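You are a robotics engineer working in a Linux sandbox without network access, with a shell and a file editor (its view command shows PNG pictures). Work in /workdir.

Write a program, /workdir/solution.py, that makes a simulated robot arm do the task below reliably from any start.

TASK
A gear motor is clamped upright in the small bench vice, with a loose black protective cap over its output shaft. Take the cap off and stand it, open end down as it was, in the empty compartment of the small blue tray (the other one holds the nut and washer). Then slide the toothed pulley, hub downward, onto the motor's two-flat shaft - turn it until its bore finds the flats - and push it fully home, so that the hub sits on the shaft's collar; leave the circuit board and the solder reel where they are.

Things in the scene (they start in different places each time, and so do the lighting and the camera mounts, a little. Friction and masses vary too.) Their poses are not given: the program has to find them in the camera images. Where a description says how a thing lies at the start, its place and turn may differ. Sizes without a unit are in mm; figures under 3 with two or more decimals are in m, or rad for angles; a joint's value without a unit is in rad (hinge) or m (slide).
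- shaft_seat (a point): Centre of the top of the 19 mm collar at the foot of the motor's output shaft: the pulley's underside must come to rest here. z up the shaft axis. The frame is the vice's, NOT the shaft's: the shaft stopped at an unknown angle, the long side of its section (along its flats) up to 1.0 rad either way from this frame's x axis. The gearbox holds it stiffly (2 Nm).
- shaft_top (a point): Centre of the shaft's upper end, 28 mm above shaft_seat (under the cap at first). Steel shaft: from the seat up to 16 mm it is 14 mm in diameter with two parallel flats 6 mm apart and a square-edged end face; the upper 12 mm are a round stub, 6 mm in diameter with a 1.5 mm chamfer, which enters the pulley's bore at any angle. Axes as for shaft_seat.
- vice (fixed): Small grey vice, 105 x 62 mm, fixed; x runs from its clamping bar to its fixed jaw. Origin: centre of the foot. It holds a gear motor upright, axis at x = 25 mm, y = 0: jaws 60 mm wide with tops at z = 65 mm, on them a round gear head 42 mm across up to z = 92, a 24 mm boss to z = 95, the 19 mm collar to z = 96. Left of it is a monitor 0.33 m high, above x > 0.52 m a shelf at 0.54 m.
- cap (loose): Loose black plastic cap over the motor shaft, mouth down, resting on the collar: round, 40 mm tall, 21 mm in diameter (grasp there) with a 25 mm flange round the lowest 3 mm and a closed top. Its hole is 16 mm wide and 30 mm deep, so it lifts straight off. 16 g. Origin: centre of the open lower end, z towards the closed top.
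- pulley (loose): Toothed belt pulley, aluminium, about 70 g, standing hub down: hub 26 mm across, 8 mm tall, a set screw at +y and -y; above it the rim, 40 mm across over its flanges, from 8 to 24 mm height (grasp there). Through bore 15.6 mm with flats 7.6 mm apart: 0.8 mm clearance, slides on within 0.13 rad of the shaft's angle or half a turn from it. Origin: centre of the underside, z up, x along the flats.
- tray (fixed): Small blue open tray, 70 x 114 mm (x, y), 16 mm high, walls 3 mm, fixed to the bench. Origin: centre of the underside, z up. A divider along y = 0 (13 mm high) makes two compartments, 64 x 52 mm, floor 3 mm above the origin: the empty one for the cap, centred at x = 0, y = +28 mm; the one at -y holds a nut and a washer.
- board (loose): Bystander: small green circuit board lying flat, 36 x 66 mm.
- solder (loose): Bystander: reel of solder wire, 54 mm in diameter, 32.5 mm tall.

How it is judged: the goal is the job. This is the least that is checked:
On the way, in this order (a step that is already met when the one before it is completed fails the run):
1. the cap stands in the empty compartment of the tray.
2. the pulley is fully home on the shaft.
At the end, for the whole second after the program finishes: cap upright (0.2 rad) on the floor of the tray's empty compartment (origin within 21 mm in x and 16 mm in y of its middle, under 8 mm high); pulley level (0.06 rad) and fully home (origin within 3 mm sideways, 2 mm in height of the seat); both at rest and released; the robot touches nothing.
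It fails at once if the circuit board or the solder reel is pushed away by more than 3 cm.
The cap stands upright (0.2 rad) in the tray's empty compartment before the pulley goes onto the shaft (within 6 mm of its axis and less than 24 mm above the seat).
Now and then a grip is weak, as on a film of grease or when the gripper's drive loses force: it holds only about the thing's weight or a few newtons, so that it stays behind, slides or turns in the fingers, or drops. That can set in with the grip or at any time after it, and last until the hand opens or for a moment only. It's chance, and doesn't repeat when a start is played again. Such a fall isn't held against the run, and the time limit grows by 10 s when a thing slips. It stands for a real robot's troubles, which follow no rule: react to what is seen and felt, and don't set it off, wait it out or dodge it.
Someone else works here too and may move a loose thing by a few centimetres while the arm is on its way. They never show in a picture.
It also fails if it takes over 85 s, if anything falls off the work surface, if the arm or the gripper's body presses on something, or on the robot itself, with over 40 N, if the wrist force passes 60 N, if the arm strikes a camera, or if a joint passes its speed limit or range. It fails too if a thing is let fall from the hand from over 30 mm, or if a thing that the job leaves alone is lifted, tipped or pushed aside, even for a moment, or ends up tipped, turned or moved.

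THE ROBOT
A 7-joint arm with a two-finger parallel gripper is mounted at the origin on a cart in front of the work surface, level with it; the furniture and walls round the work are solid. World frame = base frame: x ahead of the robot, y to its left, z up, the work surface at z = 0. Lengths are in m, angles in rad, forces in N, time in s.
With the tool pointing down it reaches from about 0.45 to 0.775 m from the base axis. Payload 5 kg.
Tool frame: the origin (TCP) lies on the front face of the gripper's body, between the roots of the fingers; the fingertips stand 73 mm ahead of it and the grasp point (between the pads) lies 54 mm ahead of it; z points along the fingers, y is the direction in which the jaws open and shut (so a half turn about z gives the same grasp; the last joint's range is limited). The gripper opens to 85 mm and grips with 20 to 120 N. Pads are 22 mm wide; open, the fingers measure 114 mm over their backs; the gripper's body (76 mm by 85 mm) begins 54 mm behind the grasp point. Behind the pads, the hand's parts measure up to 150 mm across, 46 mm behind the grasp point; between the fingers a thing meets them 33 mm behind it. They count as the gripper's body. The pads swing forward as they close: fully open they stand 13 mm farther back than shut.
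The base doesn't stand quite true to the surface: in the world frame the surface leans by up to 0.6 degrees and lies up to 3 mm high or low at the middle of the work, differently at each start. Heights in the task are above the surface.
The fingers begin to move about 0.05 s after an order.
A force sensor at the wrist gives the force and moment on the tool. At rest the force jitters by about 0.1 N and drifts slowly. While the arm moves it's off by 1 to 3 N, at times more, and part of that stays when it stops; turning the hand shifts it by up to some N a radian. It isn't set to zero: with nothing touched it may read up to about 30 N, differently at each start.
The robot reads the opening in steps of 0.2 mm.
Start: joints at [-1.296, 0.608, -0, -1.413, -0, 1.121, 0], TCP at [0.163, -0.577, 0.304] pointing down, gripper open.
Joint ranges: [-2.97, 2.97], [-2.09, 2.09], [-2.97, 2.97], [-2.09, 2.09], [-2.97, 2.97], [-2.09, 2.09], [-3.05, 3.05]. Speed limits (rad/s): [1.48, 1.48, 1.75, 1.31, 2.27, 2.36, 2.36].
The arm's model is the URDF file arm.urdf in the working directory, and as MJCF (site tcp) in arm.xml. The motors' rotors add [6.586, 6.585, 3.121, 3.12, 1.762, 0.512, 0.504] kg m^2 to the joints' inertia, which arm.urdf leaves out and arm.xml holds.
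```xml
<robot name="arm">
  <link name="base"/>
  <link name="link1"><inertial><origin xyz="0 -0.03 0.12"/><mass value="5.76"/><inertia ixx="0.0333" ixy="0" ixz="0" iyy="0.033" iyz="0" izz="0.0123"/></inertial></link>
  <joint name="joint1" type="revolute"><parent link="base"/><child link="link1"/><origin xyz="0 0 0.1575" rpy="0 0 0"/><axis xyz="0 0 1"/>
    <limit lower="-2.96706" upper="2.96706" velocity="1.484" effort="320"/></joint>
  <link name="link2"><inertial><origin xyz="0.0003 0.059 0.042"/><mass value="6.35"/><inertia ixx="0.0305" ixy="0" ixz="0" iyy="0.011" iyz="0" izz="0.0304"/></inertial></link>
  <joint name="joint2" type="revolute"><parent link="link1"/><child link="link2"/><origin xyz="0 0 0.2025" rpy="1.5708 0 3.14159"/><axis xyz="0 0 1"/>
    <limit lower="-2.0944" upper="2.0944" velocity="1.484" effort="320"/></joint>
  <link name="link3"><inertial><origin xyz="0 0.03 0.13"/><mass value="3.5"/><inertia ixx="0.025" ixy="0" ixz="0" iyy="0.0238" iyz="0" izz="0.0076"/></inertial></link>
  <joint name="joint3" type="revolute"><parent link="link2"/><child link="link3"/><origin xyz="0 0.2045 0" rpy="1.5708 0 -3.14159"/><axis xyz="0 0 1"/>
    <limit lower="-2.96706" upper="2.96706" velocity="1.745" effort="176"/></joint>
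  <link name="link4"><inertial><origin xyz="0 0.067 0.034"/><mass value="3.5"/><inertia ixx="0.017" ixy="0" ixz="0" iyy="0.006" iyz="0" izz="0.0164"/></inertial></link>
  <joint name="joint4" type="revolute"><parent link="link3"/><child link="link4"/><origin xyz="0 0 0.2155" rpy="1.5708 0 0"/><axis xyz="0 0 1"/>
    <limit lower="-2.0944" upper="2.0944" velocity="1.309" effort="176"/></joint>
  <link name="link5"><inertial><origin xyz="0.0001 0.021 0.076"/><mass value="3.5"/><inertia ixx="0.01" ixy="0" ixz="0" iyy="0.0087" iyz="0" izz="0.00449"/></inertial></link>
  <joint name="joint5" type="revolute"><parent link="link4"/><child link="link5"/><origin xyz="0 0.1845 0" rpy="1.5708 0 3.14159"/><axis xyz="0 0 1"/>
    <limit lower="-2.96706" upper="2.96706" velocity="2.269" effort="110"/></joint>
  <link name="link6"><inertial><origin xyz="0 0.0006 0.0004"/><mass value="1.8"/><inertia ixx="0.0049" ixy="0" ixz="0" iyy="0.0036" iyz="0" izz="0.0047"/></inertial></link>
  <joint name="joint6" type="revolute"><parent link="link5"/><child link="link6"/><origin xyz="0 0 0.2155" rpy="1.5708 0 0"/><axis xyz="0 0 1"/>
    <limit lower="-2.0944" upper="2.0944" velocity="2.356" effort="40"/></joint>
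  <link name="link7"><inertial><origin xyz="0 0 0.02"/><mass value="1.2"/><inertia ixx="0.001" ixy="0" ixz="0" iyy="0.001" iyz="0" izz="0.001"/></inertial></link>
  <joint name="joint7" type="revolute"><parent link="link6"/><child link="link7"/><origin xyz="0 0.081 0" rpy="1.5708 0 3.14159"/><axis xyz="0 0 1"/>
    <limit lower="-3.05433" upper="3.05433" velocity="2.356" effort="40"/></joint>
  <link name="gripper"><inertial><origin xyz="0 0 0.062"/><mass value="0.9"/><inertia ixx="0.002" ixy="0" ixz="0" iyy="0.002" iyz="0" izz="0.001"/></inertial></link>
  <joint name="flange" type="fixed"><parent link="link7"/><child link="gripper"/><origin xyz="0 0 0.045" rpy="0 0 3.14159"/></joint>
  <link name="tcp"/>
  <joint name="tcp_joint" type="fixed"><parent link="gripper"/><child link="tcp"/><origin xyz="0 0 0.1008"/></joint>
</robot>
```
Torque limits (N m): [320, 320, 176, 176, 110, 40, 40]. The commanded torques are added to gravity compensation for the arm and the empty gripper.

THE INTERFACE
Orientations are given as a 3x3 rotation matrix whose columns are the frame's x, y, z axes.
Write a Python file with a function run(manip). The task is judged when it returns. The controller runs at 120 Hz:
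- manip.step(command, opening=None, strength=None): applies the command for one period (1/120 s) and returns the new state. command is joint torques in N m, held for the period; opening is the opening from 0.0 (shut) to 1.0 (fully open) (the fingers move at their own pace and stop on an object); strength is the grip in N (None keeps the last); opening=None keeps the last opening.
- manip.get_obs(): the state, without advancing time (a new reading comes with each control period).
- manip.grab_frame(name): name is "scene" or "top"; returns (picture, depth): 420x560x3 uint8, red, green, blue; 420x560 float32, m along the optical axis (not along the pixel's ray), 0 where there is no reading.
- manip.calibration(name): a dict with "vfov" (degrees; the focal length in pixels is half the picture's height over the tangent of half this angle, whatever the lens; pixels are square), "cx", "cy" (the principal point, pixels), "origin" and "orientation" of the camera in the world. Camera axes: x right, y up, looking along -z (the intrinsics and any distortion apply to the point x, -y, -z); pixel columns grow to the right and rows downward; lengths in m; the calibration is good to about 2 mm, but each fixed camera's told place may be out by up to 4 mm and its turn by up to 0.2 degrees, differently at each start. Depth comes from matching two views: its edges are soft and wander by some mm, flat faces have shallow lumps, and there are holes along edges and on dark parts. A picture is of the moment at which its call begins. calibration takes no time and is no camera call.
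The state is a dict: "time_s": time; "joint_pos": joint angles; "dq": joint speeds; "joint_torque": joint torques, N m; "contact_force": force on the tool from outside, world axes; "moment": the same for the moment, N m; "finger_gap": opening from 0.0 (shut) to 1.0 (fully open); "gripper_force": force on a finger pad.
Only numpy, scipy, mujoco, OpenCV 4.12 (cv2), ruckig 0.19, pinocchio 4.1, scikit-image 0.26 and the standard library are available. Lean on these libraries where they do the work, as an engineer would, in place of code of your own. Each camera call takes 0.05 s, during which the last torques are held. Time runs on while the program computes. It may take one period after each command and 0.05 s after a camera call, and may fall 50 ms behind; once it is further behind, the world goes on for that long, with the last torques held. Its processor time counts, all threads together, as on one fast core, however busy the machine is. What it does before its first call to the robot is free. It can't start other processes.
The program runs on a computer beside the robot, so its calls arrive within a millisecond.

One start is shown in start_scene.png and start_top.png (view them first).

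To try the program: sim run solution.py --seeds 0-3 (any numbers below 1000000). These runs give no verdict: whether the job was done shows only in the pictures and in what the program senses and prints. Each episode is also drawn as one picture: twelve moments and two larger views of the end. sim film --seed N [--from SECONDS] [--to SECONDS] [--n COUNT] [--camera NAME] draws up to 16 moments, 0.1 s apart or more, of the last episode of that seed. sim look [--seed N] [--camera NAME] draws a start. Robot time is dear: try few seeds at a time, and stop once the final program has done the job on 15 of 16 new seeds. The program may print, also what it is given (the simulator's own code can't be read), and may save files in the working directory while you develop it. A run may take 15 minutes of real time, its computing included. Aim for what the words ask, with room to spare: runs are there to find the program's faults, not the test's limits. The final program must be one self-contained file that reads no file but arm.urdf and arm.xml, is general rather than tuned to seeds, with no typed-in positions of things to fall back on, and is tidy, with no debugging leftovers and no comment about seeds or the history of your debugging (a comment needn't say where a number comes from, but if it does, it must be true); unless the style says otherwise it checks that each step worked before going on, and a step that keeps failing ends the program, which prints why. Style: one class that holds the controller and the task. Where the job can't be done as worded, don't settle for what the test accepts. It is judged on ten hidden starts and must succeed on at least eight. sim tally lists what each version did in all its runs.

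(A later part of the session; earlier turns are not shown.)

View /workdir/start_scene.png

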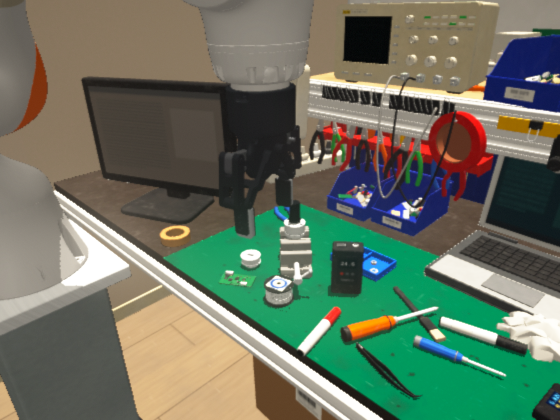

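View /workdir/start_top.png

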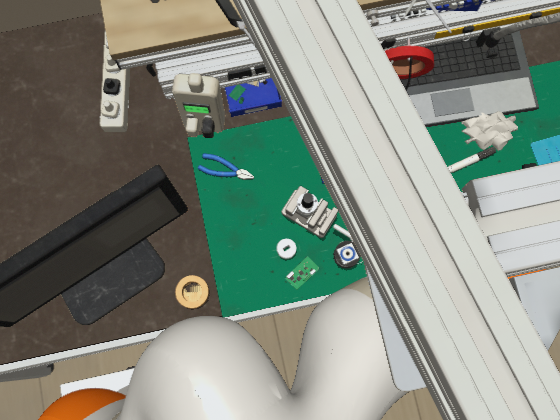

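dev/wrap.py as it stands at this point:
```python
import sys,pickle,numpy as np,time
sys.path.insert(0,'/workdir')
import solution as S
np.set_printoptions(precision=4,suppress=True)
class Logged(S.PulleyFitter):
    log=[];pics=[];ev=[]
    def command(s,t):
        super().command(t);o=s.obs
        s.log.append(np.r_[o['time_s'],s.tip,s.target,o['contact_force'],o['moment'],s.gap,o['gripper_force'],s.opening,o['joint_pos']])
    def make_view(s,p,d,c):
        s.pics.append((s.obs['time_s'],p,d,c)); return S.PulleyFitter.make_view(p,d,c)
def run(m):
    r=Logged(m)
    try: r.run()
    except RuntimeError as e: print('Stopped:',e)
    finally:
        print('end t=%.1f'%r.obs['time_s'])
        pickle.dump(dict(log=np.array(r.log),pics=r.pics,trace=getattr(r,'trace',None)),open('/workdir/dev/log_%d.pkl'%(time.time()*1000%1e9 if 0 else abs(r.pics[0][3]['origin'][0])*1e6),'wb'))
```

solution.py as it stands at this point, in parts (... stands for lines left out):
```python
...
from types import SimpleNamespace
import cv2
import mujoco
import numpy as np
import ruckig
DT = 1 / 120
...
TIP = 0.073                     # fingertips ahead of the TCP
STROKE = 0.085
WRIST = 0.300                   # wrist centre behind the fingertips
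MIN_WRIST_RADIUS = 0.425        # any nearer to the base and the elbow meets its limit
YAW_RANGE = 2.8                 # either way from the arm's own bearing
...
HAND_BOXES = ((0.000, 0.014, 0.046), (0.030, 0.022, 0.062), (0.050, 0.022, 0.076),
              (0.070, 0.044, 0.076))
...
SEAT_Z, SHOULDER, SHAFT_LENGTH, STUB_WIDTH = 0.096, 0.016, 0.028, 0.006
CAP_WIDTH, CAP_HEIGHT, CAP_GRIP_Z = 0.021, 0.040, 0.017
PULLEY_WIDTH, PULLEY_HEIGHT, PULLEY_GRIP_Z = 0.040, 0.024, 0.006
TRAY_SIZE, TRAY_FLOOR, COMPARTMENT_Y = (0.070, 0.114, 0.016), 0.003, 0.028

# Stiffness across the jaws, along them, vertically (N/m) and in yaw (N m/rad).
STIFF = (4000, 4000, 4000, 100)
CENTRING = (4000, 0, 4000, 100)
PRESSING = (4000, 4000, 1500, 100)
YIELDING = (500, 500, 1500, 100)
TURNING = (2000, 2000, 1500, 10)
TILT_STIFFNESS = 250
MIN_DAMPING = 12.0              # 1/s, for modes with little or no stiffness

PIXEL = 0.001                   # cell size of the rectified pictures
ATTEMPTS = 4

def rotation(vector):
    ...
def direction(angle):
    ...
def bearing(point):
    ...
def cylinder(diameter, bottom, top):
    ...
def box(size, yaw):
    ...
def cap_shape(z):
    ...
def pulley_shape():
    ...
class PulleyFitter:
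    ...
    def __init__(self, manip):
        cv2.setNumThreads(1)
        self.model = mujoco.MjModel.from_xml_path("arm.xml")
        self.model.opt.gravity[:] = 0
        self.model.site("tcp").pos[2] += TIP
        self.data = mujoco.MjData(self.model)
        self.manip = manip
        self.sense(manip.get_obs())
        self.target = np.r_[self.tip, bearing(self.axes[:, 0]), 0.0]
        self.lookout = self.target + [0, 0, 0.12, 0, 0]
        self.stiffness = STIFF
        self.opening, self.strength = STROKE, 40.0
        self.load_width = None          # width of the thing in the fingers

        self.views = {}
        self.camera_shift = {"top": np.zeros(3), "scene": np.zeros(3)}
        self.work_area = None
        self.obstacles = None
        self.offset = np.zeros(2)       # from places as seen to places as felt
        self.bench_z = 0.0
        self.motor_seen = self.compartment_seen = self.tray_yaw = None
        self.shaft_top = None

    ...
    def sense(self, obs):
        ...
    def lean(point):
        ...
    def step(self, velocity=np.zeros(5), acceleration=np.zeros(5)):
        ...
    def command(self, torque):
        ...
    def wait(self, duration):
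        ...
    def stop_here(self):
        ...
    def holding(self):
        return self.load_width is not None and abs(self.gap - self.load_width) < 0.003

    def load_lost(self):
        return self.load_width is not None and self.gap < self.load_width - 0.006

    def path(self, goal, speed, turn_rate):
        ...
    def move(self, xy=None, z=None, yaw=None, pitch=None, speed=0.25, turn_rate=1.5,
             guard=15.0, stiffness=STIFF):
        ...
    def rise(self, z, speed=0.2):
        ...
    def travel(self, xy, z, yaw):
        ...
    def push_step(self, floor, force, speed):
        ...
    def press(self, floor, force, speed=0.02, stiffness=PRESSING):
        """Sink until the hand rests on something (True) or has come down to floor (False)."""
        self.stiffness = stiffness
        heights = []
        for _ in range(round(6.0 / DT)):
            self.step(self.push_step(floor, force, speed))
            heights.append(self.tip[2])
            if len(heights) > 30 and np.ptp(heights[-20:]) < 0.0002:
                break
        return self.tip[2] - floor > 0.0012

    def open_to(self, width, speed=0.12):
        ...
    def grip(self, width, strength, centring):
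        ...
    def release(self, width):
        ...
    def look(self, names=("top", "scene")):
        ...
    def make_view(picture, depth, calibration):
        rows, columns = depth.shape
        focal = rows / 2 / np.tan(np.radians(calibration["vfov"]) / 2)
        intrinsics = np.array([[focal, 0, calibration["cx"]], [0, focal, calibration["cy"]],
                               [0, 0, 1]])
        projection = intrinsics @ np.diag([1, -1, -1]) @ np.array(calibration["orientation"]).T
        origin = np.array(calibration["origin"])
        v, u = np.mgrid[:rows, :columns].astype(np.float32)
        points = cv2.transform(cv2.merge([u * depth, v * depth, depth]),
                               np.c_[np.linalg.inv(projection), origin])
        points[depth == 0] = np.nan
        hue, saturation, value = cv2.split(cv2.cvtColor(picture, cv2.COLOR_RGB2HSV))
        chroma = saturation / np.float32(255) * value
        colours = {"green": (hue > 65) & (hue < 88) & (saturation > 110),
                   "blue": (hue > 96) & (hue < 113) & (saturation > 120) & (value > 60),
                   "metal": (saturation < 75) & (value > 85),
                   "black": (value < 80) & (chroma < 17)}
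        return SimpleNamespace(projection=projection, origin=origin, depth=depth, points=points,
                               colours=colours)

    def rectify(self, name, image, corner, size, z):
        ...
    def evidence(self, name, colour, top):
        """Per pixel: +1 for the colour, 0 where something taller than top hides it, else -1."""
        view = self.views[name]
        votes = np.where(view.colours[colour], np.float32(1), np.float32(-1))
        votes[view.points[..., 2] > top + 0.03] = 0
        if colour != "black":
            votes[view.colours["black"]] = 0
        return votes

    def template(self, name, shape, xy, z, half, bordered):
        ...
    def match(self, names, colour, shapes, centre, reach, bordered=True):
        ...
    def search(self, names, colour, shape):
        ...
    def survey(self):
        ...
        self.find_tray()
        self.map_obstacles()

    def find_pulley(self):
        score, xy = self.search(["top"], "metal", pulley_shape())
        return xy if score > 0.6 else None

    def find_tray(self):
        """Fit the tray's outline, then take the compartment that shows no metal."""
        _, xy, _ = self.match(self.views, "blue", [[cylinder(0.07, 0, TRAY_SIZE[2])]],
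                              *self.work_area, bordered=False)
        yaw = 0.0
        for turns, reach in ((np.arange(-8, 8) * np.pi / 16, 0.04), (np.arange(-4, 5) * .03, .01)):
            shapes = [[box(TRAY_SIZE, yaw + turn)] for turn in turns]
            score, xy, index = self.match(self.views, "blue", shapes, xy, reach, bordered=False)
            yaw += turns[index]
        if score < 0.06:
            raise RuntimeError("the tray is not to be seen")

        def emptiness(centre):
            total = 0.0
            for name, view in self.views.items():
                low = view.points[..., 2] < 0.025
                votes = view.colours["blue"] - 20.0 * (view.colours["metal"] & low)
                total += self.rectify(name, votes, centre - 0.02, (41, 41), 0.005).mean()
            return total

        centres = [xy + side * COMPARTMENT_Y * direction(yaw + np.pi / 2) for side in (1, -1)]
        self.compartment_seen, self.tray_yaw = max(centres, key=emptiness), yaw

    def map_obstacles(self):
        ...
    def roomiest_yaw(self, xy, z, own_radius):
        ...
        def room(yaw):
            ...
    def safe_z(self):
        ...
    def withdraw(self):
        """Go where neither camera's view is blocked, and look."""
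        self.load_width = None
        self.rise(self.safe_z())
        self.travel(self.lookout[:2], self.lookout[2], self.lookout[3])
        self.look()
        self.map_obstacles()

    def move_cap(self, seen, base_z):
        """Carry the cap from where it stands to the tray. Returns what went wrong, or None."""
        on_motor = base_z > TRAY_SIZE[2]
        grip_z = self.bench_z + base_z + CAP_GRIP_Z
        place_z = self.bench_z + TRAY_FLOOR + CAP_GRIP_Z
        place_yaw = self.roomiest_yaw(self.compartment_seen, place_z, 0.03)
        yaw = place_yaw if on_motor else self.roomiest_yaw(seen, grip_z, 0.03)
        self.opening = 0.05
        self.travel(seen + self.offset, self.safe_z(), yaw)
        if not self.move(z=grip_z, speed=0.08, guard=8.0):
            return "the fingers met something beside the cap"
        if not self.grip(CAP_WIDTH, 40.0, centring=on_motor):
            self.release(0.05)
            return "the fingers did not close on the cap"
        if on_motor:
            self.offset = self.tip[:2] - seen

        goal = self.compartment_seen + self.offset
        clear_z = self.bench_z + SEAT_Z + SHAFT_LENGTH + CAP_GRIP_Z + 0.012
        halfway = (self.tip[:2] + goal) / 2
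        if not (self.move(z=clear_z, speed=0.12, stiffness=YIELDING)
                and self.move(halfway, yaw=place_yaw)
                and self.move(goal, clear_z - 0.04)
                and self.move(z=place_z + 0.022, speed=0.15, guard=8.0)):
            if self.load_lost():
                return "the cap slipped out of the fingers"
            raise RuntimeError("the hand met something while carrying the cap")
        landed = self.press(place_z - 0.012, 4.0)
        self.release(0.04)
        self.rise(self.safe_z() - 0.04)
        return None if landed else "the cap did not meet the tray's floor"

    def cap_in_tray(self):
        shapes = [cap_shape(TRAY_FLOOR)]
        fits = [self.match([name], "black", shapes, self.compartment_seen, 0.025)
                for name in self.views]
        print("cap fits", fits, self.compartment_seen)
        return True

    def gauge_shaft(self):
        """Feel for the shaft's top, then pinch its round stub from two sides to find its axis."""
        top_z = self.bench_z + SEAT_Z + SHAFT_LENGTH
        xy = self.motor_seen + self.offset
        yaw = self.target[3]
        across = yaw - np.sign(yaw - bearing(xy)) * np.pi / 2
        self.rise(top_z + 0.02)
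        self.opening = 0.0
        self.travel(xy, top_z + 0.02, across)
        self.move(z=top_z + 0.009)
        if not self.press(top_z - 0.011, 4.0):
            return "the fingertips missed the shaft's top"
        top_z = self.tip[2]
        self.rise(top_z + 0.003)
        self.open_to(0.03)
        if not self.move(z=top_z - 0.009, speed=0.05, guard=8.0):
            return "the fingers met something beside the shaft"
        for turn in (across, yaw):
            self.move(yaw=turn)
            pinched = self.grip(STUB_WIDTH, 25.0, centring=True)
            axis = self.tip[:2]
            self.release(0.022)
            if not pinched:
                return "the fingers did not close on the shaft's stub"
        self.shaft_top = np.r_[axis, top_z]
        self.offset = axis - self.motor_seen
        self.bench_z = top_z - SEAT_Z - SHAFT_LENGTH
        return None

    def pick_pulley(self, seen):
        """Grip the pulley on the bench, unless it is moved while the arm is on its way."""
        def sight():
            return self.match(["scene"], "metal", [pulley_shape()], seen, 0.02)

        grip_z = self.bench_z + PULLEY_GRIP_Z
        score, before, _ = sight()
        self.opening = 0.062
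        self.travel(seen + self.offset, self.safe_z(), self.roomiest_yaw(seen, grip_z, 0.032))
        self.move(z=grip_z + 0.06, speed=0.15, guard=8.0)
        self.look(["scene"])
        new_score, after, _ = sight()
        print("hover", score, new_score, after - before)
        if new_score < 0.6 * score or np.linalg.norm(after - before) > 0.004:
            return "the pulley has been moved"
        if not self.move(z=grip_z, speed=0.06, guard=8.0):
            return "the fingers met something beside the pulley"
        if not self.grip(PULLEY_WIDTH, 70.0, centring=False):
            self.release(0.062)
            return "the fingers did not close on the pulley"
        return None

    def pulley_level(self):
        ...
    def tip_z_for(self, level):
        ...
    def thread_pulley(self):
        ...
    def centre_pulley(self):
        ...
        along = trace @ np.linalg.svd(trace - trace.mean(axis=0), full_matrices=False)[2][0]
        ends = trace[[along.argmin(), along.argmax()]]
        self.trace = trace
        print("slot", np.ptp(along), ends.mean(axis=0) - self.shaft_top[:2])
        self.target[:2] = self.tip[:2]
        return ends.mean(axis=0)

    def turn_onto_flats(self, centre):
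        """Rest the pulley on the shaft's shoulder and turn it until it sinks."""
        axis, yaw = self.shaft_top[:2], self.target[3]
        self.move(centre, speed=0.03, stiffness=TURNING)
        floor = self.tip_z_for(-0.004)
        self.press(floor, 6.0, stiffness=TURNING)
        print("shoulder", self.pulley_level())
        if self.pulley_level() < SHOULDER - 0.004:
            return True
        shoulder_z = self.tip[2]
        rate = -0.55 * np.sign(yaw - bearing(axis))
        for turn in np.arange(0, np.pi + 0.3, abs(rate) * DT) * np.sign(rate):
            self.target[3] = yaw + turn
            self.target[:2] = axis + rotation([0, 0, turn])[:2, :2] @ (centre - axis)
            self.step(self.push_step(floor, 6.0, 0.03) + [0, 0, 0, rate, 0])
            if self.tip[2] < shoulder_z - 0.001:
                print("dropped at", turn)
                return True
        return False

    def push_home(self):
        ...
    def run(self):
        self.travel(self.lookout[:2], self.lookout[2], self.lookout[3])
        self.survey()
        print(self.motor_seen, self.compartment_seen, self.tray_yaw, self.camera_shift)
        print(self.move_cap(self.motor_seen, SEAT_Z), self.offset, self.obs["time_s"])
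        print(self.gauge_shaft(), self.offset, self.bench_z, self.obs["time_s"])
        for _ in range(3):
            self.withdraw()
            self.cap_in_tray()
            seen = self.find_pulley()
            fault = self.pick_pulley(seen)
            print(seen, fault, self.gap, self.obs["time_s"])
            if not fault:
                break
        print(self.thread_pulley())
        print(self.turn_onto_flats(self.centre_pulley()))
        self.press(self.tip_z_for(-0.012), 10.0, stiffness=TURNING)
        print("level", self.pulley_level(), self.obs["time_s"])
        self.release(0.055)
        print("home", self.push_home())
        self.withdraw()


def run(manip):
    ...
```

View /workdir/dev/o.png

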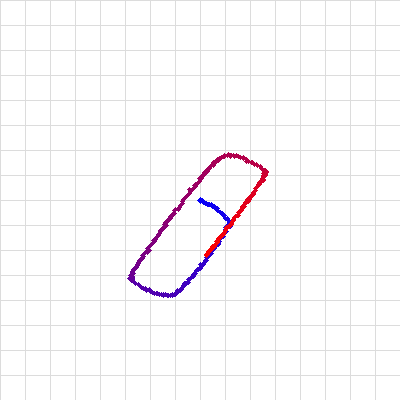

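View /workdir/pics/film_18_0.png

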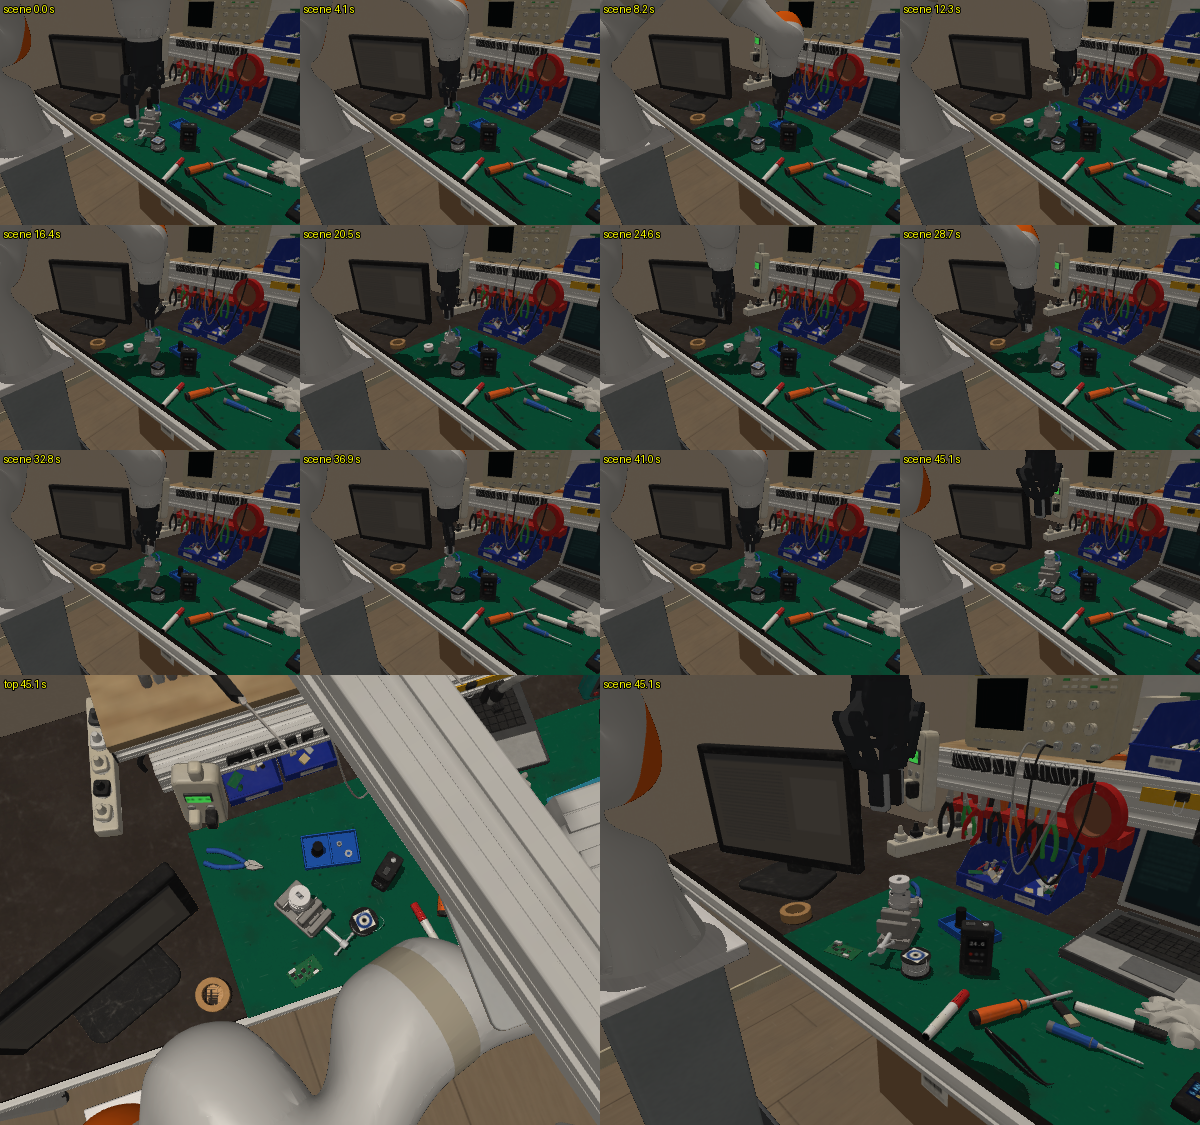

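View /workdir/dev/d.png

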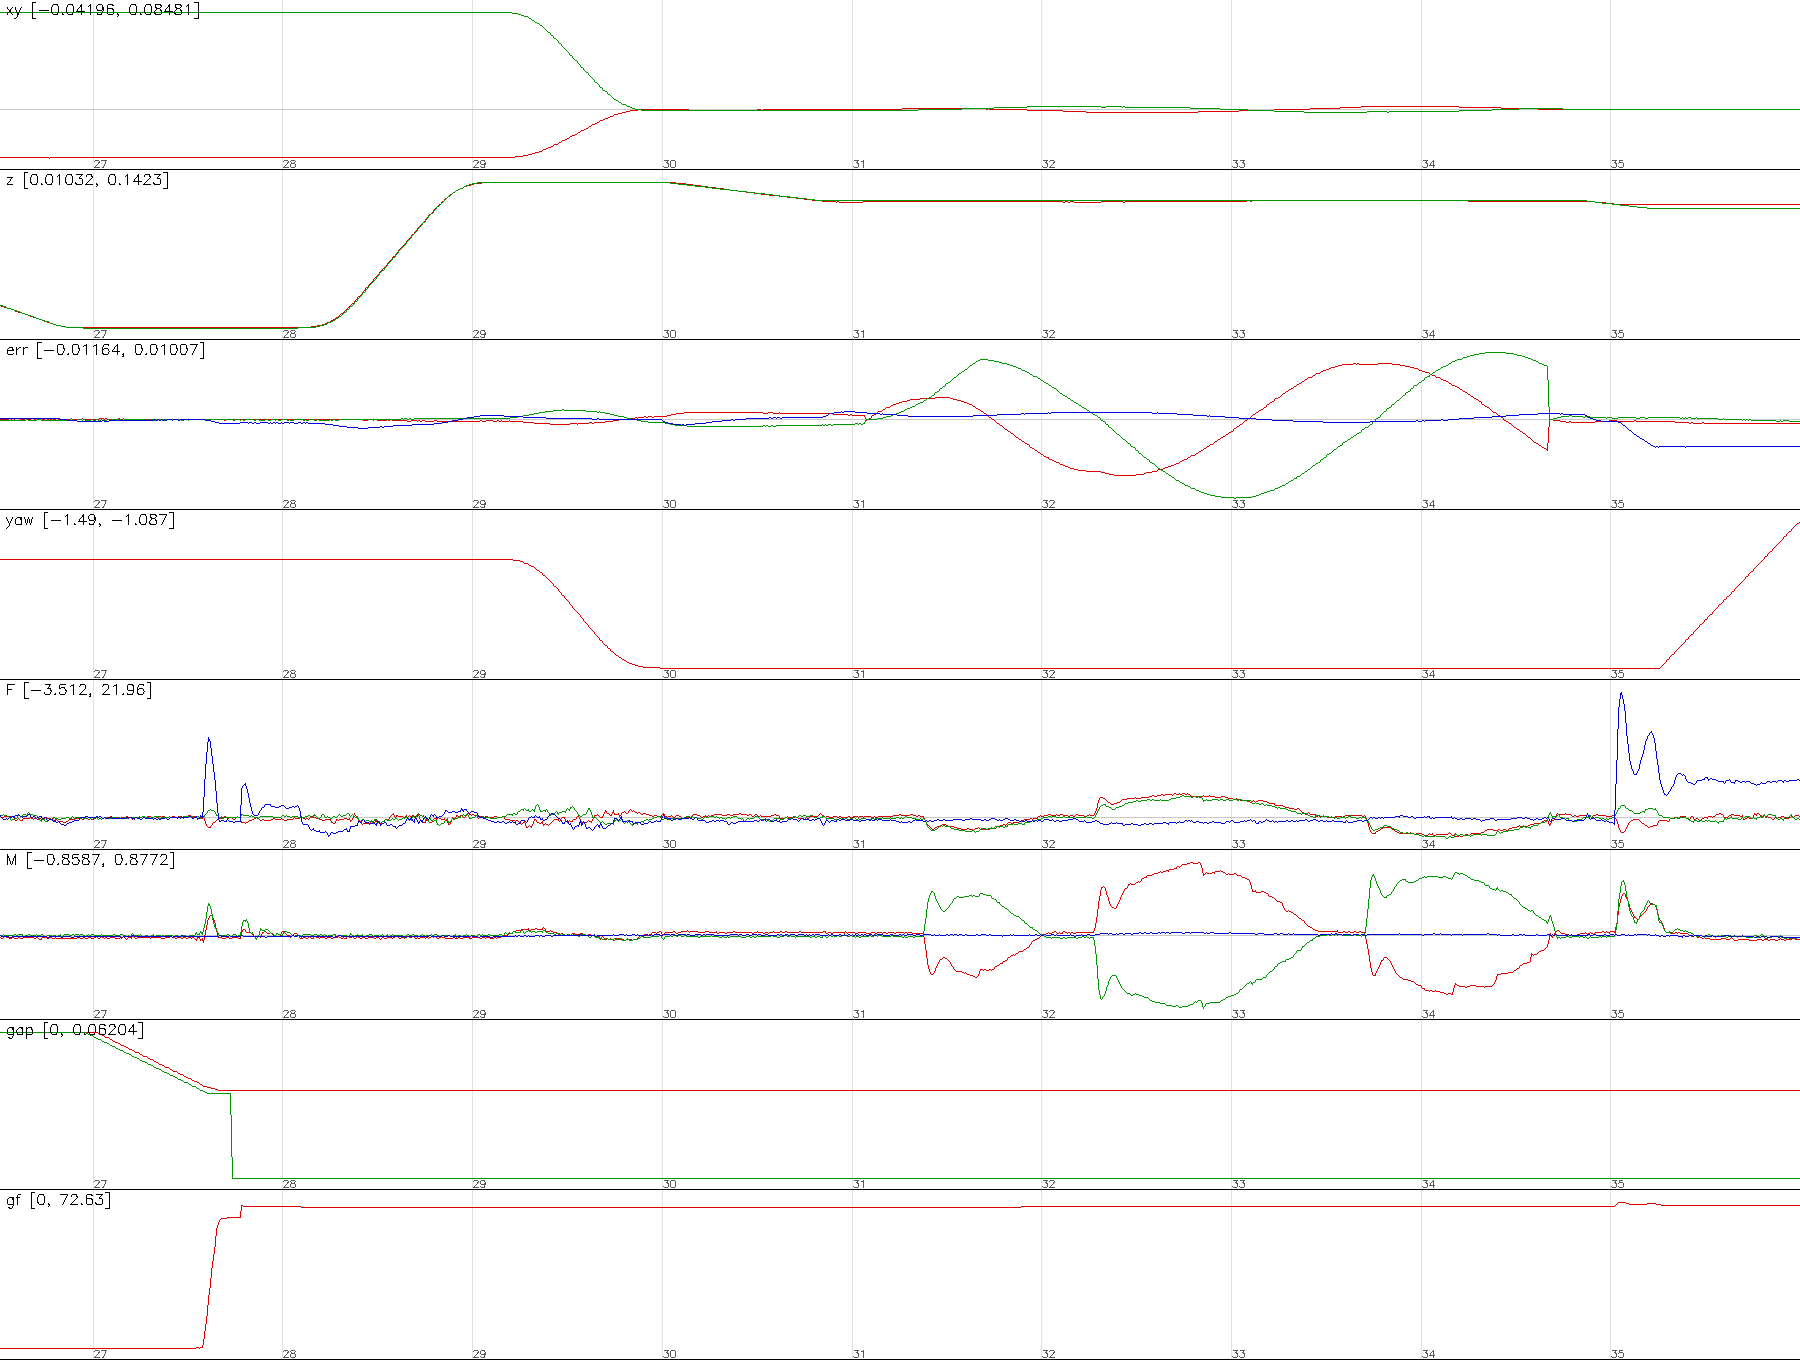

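```bash
cd /workdir; python - <<'E'
s=open('solution.py').read()
s=s.replace("TURNING = (2000, 2000, 1500, 10)","TURNING = (6000, 6000, 1500, 10)")
s=s.replace("abs(self.gap - self.load_width) < 0.003","abs(self.gap - self.load_width) < 0.0045")
s=s.replace("self.gap < self.load_width - 0.006","self.gap < self.load_width / 2")
s=s.replace('''        heights = []
        for _ in range(round(6.0 / DT)):
            self.step(self.push_step(floor, force, speed))
            heights.append(self.tip[2])
            if len(heights) > 30 and np.ptp(heights[-20:]) < 0.0002:
                break
        return self.tip[2] - floor > 0.0012
''','''        heights = []
        for _ in range(round(6.0 / DT)):
            velocity = self.push_step(floor, force, speed)
            self.step(velocity)
            heights.append(self.tip[2])
            if len(heights) > 30 and np.ptp(heights[-20:]) < 0.0002 and not velocity.any():
                break
        return self.tip[2] - floor > 0.0012
''')
s=s.replace('''                               colours=colours)''','''                               colours=colours, red=picture[..., 0])''')
s=s.replace('''        self.motor_seen = self.compartment_seen = self.tray_yaw = None
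        self.shaft_top = None
''','''        self.black_at_start = {}
        self.motor_seen = self.compartment_seen = self.tray_yaw = None
        self.shaft_axis = None
''')
s=s.replace('''        if colour != "black":
            votes[view.colours["black"]] = 0
''','''        if colour != "black":
            votes[view.colours["black"]] = 0
        elif name in self.black_at_start:
            votes[self.black_at_start[name]] = 0
''')
s=s.replace('''    def find_tray(self):''','''    def bore_angle(self, seen):
        """Direction of the long side of the pulley's bore, from the top picture."""
        red = self.rectify("top", self.views["top"].red, seen - 0.016, (33, 33), PULLEY_HEIGHT)
        radius = np.hypot(*np.mgrid[-16:17, -16:17])
        face = np.median(red[(radius > 11) & (radius < 16)])
        moments = cv2.moments((np.clip(1 - red / face - 0.1, 0, 0.3) * (radius < 11)))
        return np.arctan2(2 * moments["mu11"], moments["mu20"] - moments["mu02"]) / 2

    def find_tray(self):''')
i=s.index("    def move_cap(self")
s=s[:i]+'''    def carry_fault(self, thing):
        if self.load_lost():
            return f"the {thing} slipped out of the fingers"
        raise RuntimeError(f"the hand met something while carrying the {thing}")

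    def repeat(self, job, attempt):
        """Each attempt returns what went wrong, or None."""
        for _ in range(ATTEMPTS):
            fault = attempt()
            if fault is None:
                return
            print(f"Trying to {job}: {fault}.")
        raise RuntimeError(f"could not {job}: {fault}")

    def move_cap(self, seen, base_z):
        """Carry the cap from where it stands to the tray."""
        on_motor = base_z > TRAY_SIZE[2]
        grip_z = self.bench_z + base_z + CAP_GRIP_Z
        place_z = self.bench_z + TRAY_FLOOR + CAP_GRIP_Z
        place_yaw = self.roomiest_yaw(self.compartment_seen, place_z, 0.03)
        yaw = place_yaw if on_motor else self.roomiest_yaw(seen, grip_z, 0.03)
        self.opening = 0.05
        self.travel(seen + self.offset, self.safe_z(), yaw)
        if not self.move(z=grip_z, speed=0.08, guard=8.0):
            return "the fingers met something beside the cap"
        if not self.grip(CAP_WIDTH, 40.0, centring=on_motor):
            self.release(0.05)
            return "the fingers did not close on the cap"
        if on_motor:
            self.offset = self.tip[:2] - seen

        # High enough to leave the shaft even if the cap has slid down to the fingertips.
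        clear_z = self.bench_z + SEAT_Z + SHAFT_LENGTH + CAP_HEIGHT
        goal = self.compartment_seen + self.offset
        beside = self.tip[:2] + 0.03 * direction(bearing(goal - self.tip[:2]))
        if not (self.move(z=clear_z, speed=0.15, stiffness=YIELDING)
                and self.move(beside, yaw=place_yaw)
                and self.move(goal, clear_z - 0.06)
                and self.move(z=place_z + 0.026, speed=0.15, guard=8.0)):
            return self.carry_fault("cap")
        landed = self.press(place_z - 0.014, 4.0)
        self.release(0.04)
        return None if landed else "the cap did not meet the tray's floor"

    def try_cap(self):
        fault = self.move_cap(self.motor_seen, SEAT_Z)
        self.withdraw()
        shapes = [cap_shape(TRAY_FLOOR)]
        fits = [self.match([name], "black", shapes, self.compartment_seen, 0.025)
                for name in self.views]
        print("cap fits", [(round(f[0], 2), f[1] - self.compartment_seen) for f in fits])
        if fault and self.match(self.views, "black", [cap_shape(SEAT_Z)], self.motor_seen, .01)[0] < 0.5:
            raise RuntimeError("cap lost: " + fault)
        return fault

    def gauge_shaft(self):
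        """Feel for the shaft's top, then pinch its round stub from two sides to find its axis."""
        top_z = self.bench_z + SEAT_Z + SHAFT_LENGTH
        xy = self.motor_seen + self.offset
        yaw = self.target[3]
        across = yaw - np.sign(yaw - bearing(xy)) * np.pi / 2
        self.rise(top_z + 0.02)
        self.opening = 0.0
        self.travel(xy, top_z + 0.02, across)
        self.move(z=top_z + 0.009)
        if not self.press(top_z - 0.011, 4.0):
            return "the fingertips missed the shaft's top"
        top_z = self.tip[2]
        self.rise(top_z + 0.003)
        self.open_to(0.03)
        if not self.move(z=top_z - 0.009, speed=0.05, guard=8.0):
            return "the fingers met something beside the shaft"
        for turn in (across, yaw):
            self.move(yaw=turn)
            pinched = self.grip(STUB_WIDTH, 25.0, centring=True)
            axis = self.tip[:2]
            self.release(0.022)
            if not pinched:
                return "the fingers did not close on the shaft's stub"
        self.shaft_axis = axis
        self.offset = axis - self.motor_seen
        self.bench_z = top_z - SEAT_Z - SHAFT_LENGTH
        self.rise(self.safe_z())
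        return None

    def pick_pulley(self, seen):
        """Grip the pulley on the bench, unless it is moved while the arm is on its way."""
        def sight():
            return self.match(["scene"], "metal", [pulley_shape()], seen, 0.02)

        grip_z = self.bench_z + PULLEY_GRIP_Z
        score, before, _ = sight()
        self.opening = 0.062
        self.travel(seen + self.offset, self.safe_z(), self.roomiest_yaw(seen, grip_z, 0.032))
        if not self.move(z=grip_z + 0.055, speed=0.15, guard=8.0):
            return "the hand met something above the pulley"
        self.look(["scene"])
        new_score, after, _ = sight()
        if new_score < 0.6 * score or np.linalg.norm(after - before) > 0.004:
            return "the pulley has been moved"
        if not self.move(z=grip_z, speed=0.05, guard=8.0):
            return "the fingers met something beside the pulley"
        if not self.grip(PULLEY_WIDTH, 70.0, centring=False):
            self.release(0.062)
            return "the fingers did not close on the pulley"
        return None

    def tip_z_for(self, level):
        """Height of the fingertips with the gripped pulley's underside at level above the seat."""
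        return self.bench_z + SEAT_Z + level + PULLEY_GRIP_Z

    def turning_start(self):
        """The nearest yaw from which the wrist has a good half turn before it."""
        turn = self.target[3] - bearing(self.shaft_axis)
        room = np.copysign(max(abs(turn), np.pi + 0.4 - YAW_RANGE), turn)
        return bearing(self.shaft_axis) + room

    def lower_over_stub(self):
        """Lower the bore over the stub, sliding across the jaws if the pulley lands on top."""
        floor = self.tip_z_for(SHOULDER + 0.003)
        if not self.press(floor, 5.0, stiffness=YIELDING):
            return
        self.stiffness = (1500, 4000, 1500, 100)
        landed_z = self.tip[2]
        for time in np.arange(0, 4.0, DT):
            slide = 0.003 * time * np.sin(np.pi * time)
            self.target[:2] = self.shaft_axis + slide * direction(self.target[3])
            self.step(self.push_step(floor, 3.0, 0.03))
            if self.tip[2] < landed_z - 0.0015:
                break
        self.target[:2] = self.tip[:2]
        if self.press(floor, 5.0, stiffness=YIELDING):
            self.move(z=self.tip[2] + 0.002, guard=35.0, stiffness=YIELDING)

    def feel_play(self, angle, reach):
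        """Push the pulley both ways against the stub, stop in the middle and return the play."""
        start, along, stops = self.tip[:2], direction(angle), []
        for side in (1, -1):
            self.move(start + side * reach * along, speed=0.03, guard=35.0, stiffness=YIELDING)
            self.wait(0.15)
            stops.append(self.tip[:2])
        self.target[:2] = self.tip[:2]
        self.move(np.mean(stops, axis=0), speed=0.05, guard=35.0)
        self.wait(0.05)
        return (stops[0] - stops[1]) @ along

    def thread_pulley(self, seen):
        """Take the pulley from the bench and centre its bore round the stub."""
        bore = self.bore_angle(seen)
        fault = self.pick_pulley(seen)
        if fault:
            return fault
        source = self.target.copy()
        pitch = self.lean(source)[:2] @ direction(source[3] + np.pi / 2)
        # High enough to pass over the shaft even if the pulley has slid down to the fingertips.
        clear_z = self.tip_z_for(SHAFT_LENGTH + PULLEY_HEIGHT - PULLEY_GRIP_Z)
        if not (self.move(z=clear_z, speed=0.2)
                and self.move(self.shaft_axis, yaw=self.turning_start(), pitch=pitch, speed=0.2)):
            return self.carry_fault("pulley")
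        self.lower_over_stub()
        bore += self.target[3] - source[3]
        if self.feel_play(bore, 0.011) < 0.014 and self.feel_play(bore + np.pi / 2, 0.005) < 0.005:
            return None
        if (self.rise(clear_z) and self.move(source[:2], yaw=source[3], pitch=0.0, speed=0.2)
                and self.move(z=source[2] + 0.02, speed=0.15, guard=8.0)):
            self.press(source[2] - 0.006, 4.0)
            self.release(0.062)
            return "the bore did not find the shaft"
        return self.carry_fault("pulley")

    def regrip_on_shaft(self, level):
        """Centre a pulley that rests on the shaft by gripping it from two sides in turn."""
        self.rise(self.tip[2] + 0.004)
        self.open_to(0.06)
        second = self.turning_start()
        first = second - np.sign(second - bearing(self.shaft_axis)) * np.pi / 2
        if not (self.move(self.shaft_axis, yaw=first)
                and self.move(z=self.tip_z_for(level + 0.001), speed=0.05, guard=8.0)):
            return "the fingers met something beside the pulley"
        self.grip(PULLEY_WIDTH, 30.0, centring=False)
        self.release(0.052)
        self.move(self.shaft_axis, yaw=second)
        if not self.grip(PULLEY_WIDTH, 70.0, centring=False):
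            self.release(0.06)
            return "the fingers did not close on the pulley"
        return None

    def turn_onto_flats(self):
        """Rest the pulley on the shaft's shoulder, turn it until it sinks and let go."""
        axis, centre, yaw = self.shaft_axis, self.target[:2].copy(), self.target[3]
        floor = self.tip_z_for(-0.004)
        self.press(floor, 4.5, stiffness=TURNING)
        shoulder_z = self.tip[2]
        if shoulder_z > self.tip_z_for(SHOULDER - 0.005):
            rate = -0.55 * np.sign(yaw - bearing(axis))
            for turn in np.arange(0, np.pi + 0.3, abs(rate) * DT) * np.sign(rate):
                self.target[3] = yaw + turn
                self.target[:2] = axis + rotation([0, 0, turn])[:2, :2] @ (centre - axis)
                self.step(self.push_step(floor, 4.5, 0.03) + [0, 0, 0, rate, 0])
                if self.tip[2] < shoulder_z - 0.001:
                    break
            self.press(floor, 10.0, stiffness=(2000, 2000, 1500, 10))
        self.release(0.055)

    def push_home(self):
        """Press on the pulley's top with the fingertips. Returns its height above the seat."""
        home_z = self.bench_z + SEAT_Z + PULLEY_HEIGHT
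        self.rise(home_z + SHOULDER + 0.008)
        self.opening = 0.02
        self.travel(self.shaft_axis, home_z + SHOULDER + 0.008, self.target[3])
        self.wait(0.3)
        if not self.press(home_z - 0.012, 10.0):
            raise RuntimeError("the pulley is neither on the bench nor on the shaft")
        return self.tip[2] - home_z

    def try_pulley(self):
        seen = self.find_pulley()
        if seen is not None:
            fault = self.thread_pulley(seen)
            if fault:
                self.withdraw()
                return fault
            self.turn_onto_flats()
        return None

    def try_seating(self):
        level = self.push_home()
        if abs(level) < 0.0012:
            return None
        fault = self.regrip_on_shaft(level)
        if not fault:
            self.turn_onto_flats()
        return fault or f"the pulley stood {level * 1000:.1f} mm above the collar"

    def run(self):
        self.travel(self.lookout[:2], self.lookout[2], self.lookout[3])
        self.survey()
        self.repeat("stand the cap in the tray", self.try_cap)
        self.repeat("gauge the shaft", self.gauge_shaft)
        self.repeat("put the pulley on the shaft", self.try_pulley)
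        self.repeat("push the pulley home", self.try_seating)
        self.withdraw()
        print("Done: the cap is in the tray and the pulley is home.")


def run(manip):
    try:
        PulleyFitter(manip).run()
    except RuntimeError as reason:
        print(f"Stopped: {reason}.")
'''
open('solution.py','w').write(s)
E
cat > dev/wrap.py <<'E'
import sys,pickle,numpy as np,time
sys.path.insert(0,'/workdir')
import solution as S
np.set_printoptions(precision=4,suppress=True)
class Logged(S.PulleyFitter):
    log=[];pics=[];ev=[]
    def command(s,t):
        super().command(t);o=s.obs
        s.log.append(np.r_[o['time_s'],s.tip,s.target,o['contact_force'],o['moment'],s.gap,o['gripper_force'],s.opening,o['joint_pos']])
    def make_view(s,p,d,c):
        s.pics.append((s.obs['time_s'],p,d,c)); return S.PulleyFitter.make_view(p,d,c)
def trace(name,extra):
    f=getattr(S.PulleyFitter,name)
    def g(s,*a,**k):
        t=s.obs['time_s'];r=f(s,*a,**k); print('%5.1f-%5.1f %s ->'%(t,s.obs['time_s'],name),'%.4f'%r if isinstance(r,float) else r,extra(s)); return r
    setattr(Logged,name,g)
lev=lambda s:'level %.1f dxy %s'%((s.tip[2]-s.tip_z_for(0))*1e3,np.round((s.tip[:2]-s.shaft_axis)*1e3,1))
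trace('move_cap',lambda s:'z %.4f off %s'%(s.tip[2],s.offset))
trace('gauge_shaft',lambda s:'off %s bench %.4f'%(s.offset,s.bench_z))
trace('pick_pulley',lambda s:'gap %.4f gf %.0f r %.3f'%(s.gap,s.obs['gripper_force'],np.hypot(*s.tip[:2])))
for n in ('lower_over_stub','feel_play','turn_onto_flats','regrip_on_shaft'): trace(n,lev)
trace('push_home',lambda s:'')
def run(m,cls=Logged):
    r=cls(m)
    try: r.run()
    except RuntimeError as e: print('Stopped:',e)
    finally:
        n='log_%d.pkl'%(abs(r.pics[0][3]['origin'][0])*1e6); print('end t=%.1f'%r.obs['time_s'],n)
        pickle.dump(dict(log=np.array(r.log),pics=r.pics),open('/workdir/dev/'+n,'wb'))
E
python -c "
import sys;sys.path.insert(0,'dev');import wrap"; time sim run dev/wrap.py --seeds 1-4
```

```text
seed 1: ran (44.14 s, 0.34 s of it while the program computed)
  peaks (forces smoothed over 0.04 s; joint_speed as a share of its limit): {'wrist_N': 19.67, 'joint_speed': 0.63}
  printed:
      1.2- 10.8 move_cap -> None z 0.0206 off [-0.0001 -0.    ]
    cap fits [(0.73, array([-0.0005,  0.0002])), (0.3, array([-0.003, -0.004]))]
     14.1- 23.8 gauge_shaft -> None off [ 0.0027 -0.005 ] bench 0.0008
     23.8- 28.2 pick_pulley -> None gap 0.0375 gf 70 r 0.450
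     30.1- 31.7 lower_over_stub -> None level 17.9 dxy [-0.6  0.2]
     31.7- 33.8 feel_play -> 0.0101 level 18.9 dxy [-0.2 -0.1]
     33.8- 35.1 feel_play -> 0.0022 level 18.7 dxy [-0.1 -0.6]
     35.1- 37.2 turn_onto_flats -> None level -0.0 dxy [-0.2 -0.6]
     37.2- 39.8 push_home -> 0.0002 
    Done: the cap is in the tray and the pulley is home.
    end t=42.8 log_125876.pkl
seed 2: ran (45.71 s, 0.29 s of it while the program computed)
  peaks (forces smoothed over 0.04 s; joint_speed as a share of its limit): {'wrist_N': 19.86, 'joint_speed': 0.63}
  printed:
      1.2- 10.3 move_cap -> None z 0.0207 off [-0.0022 -0.0009]
    cap fits [(0.75, array([0.0009, 0.0004])), (0.3, array([ 0.0006, -0.0019]))]
     13.6- 23.0 gauge_shaft -> None off [-0.0037 -0.0007] bench 0.0010
     23.0- 27.4 pick_pulley -> None gap 0.0370 gf 70 r 0.463
     29.4- 30.9 lower_over_stub -> None level 17.9 dxy [-0.6  0.5]
     30.9- 33.0 feel_play -> 0.0105 level 18.9 dxy [-0.5  0.5]
     33.0- 34.3 feel_play -> 0.0020 level 18.8 dxy [-0.8  0.8]
     34.3- 39.0 turn_onto_flats -> None level -0.1 dxy [-0.7 -0.5]
     39.0- 41.6 push_home -> 0.0001 
    Done: the cap is in the tray and the pulley is home.
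    end t=44.4 log_96484.pkl
seed 3: ran (42.93 s, 0.33 s of it while the program computed)
  peaks (forces smoothed over 0.04 s; joint_speed as a share of its limit): {'wrist_N': 19.78, 'joint_speed': 0.63}
  printed:
      1.2- 10.5 move_cap -> None z 0.0208 off [0.0006 0.0003]
    cap fits [(0.64, array([ 0.0001, -0.0006])), (0.56, array([0.0025, 0.0001]))]
     13.8- 23.5 gauge_shaft -> None off [0.0002 0.0023] bench -0.0001
     23.5- 27.9 pick_pulley -> None gap 0.0372 gf 70 r 0.461
     29.8- 31.3 lower_over_stub -> None level 18.0 dxy [-0.2 -0.1]
     31.3- 33.4 feel_play -> 0.0100 level 18.8 dxy [-0.4 -0.5]
     33.4- 34.7 feel_play -> 0.0024 level 18.6 dxy [ 0.3 -1.3]
     34.7- 36.0 turn_onto_flats -> None level 8.2 dxy [ 0.1 -1. ]
     36.0- 38.6 push_home -> 0.0002 
    Done: the cap is in the tray and the pulley is home.
    end t=41.6 log_100547.pkl
seed 4: ran (59.75 s, 0.33 s of it while the program computed)
  peaks (forces smoothed over 0.04 s; joint_speed as a share of its limit): {'wrist_N': 19.81, 'joint_speed': 0.63}
  printed:
      1.2-  6.4 move_cap -> the cap slipped out of the fingers z 0.1559 off [0.002  0.0001]
    cap fits [(0.0, array([-0.0215, -0.0215])), (0.16, array([-0.0238, -0.0022]))]
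    Trying to stand the cap in the tray: the cap slipped out of the fingers.
      9.1- 13.9 move_cap -> the cap slipped out of the fingers z 0.1568 off [0.0024 0.0002]
    cap fits [(0.0, array([-0.0215, -0.0215])), (0.17, array([-0.0235, -0.0033]))]
    Trying to stand the cap in the tray: the cap slipped out of the fingers.
     16.6- 25.7 move_cap -> None z 0.0207 off [0.0024 0.0003]
    cap fits [(0.73, array([-0.0012,  0.0004])), (0.35, array([0.0012, 0.0004]))]
     29.0- 38.5 gauge_shaft -> None off [ 0.0044 -0.0006] bench 0.0040
     38.5- 42.9 pick_pulley -> None gap 0.0375 gf 70 r 0.481
     44.9- 46.4 lower_over_stub -> None level 18.0 dxy [-0.5  0.4]
     46.4- 48.5 feel_play -> 0.0101 level 18.9 dxy [-0.3  0.3]
     48.5- 49.8 feel_play -> 0.0023 level 18.7 dxy [ 0.1 -0.4]
     49.8- 52.9 turn_onto_flats -> None level 0.3 dxy [ 0.1 -0.3]
     52.9- 55.4 push_home -> 0.0002 
    Done: the cap is in the tray and the pulley is home.
    end t=58.5 log_124323.pkl
seed 1 drawn, picture: /workdir/pics/film_22_1.png
seed 2 drawn, picture: /workdir/pics/film_22_2.png
seed 3 drawn, picture: /workdir/pics/film_22_3.png
seed 4 drawn, picture: /workdir/pics/film_22_4.png
4 run

real	5m2.506s
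user	0m0.067s
sys	0m0.017s
```

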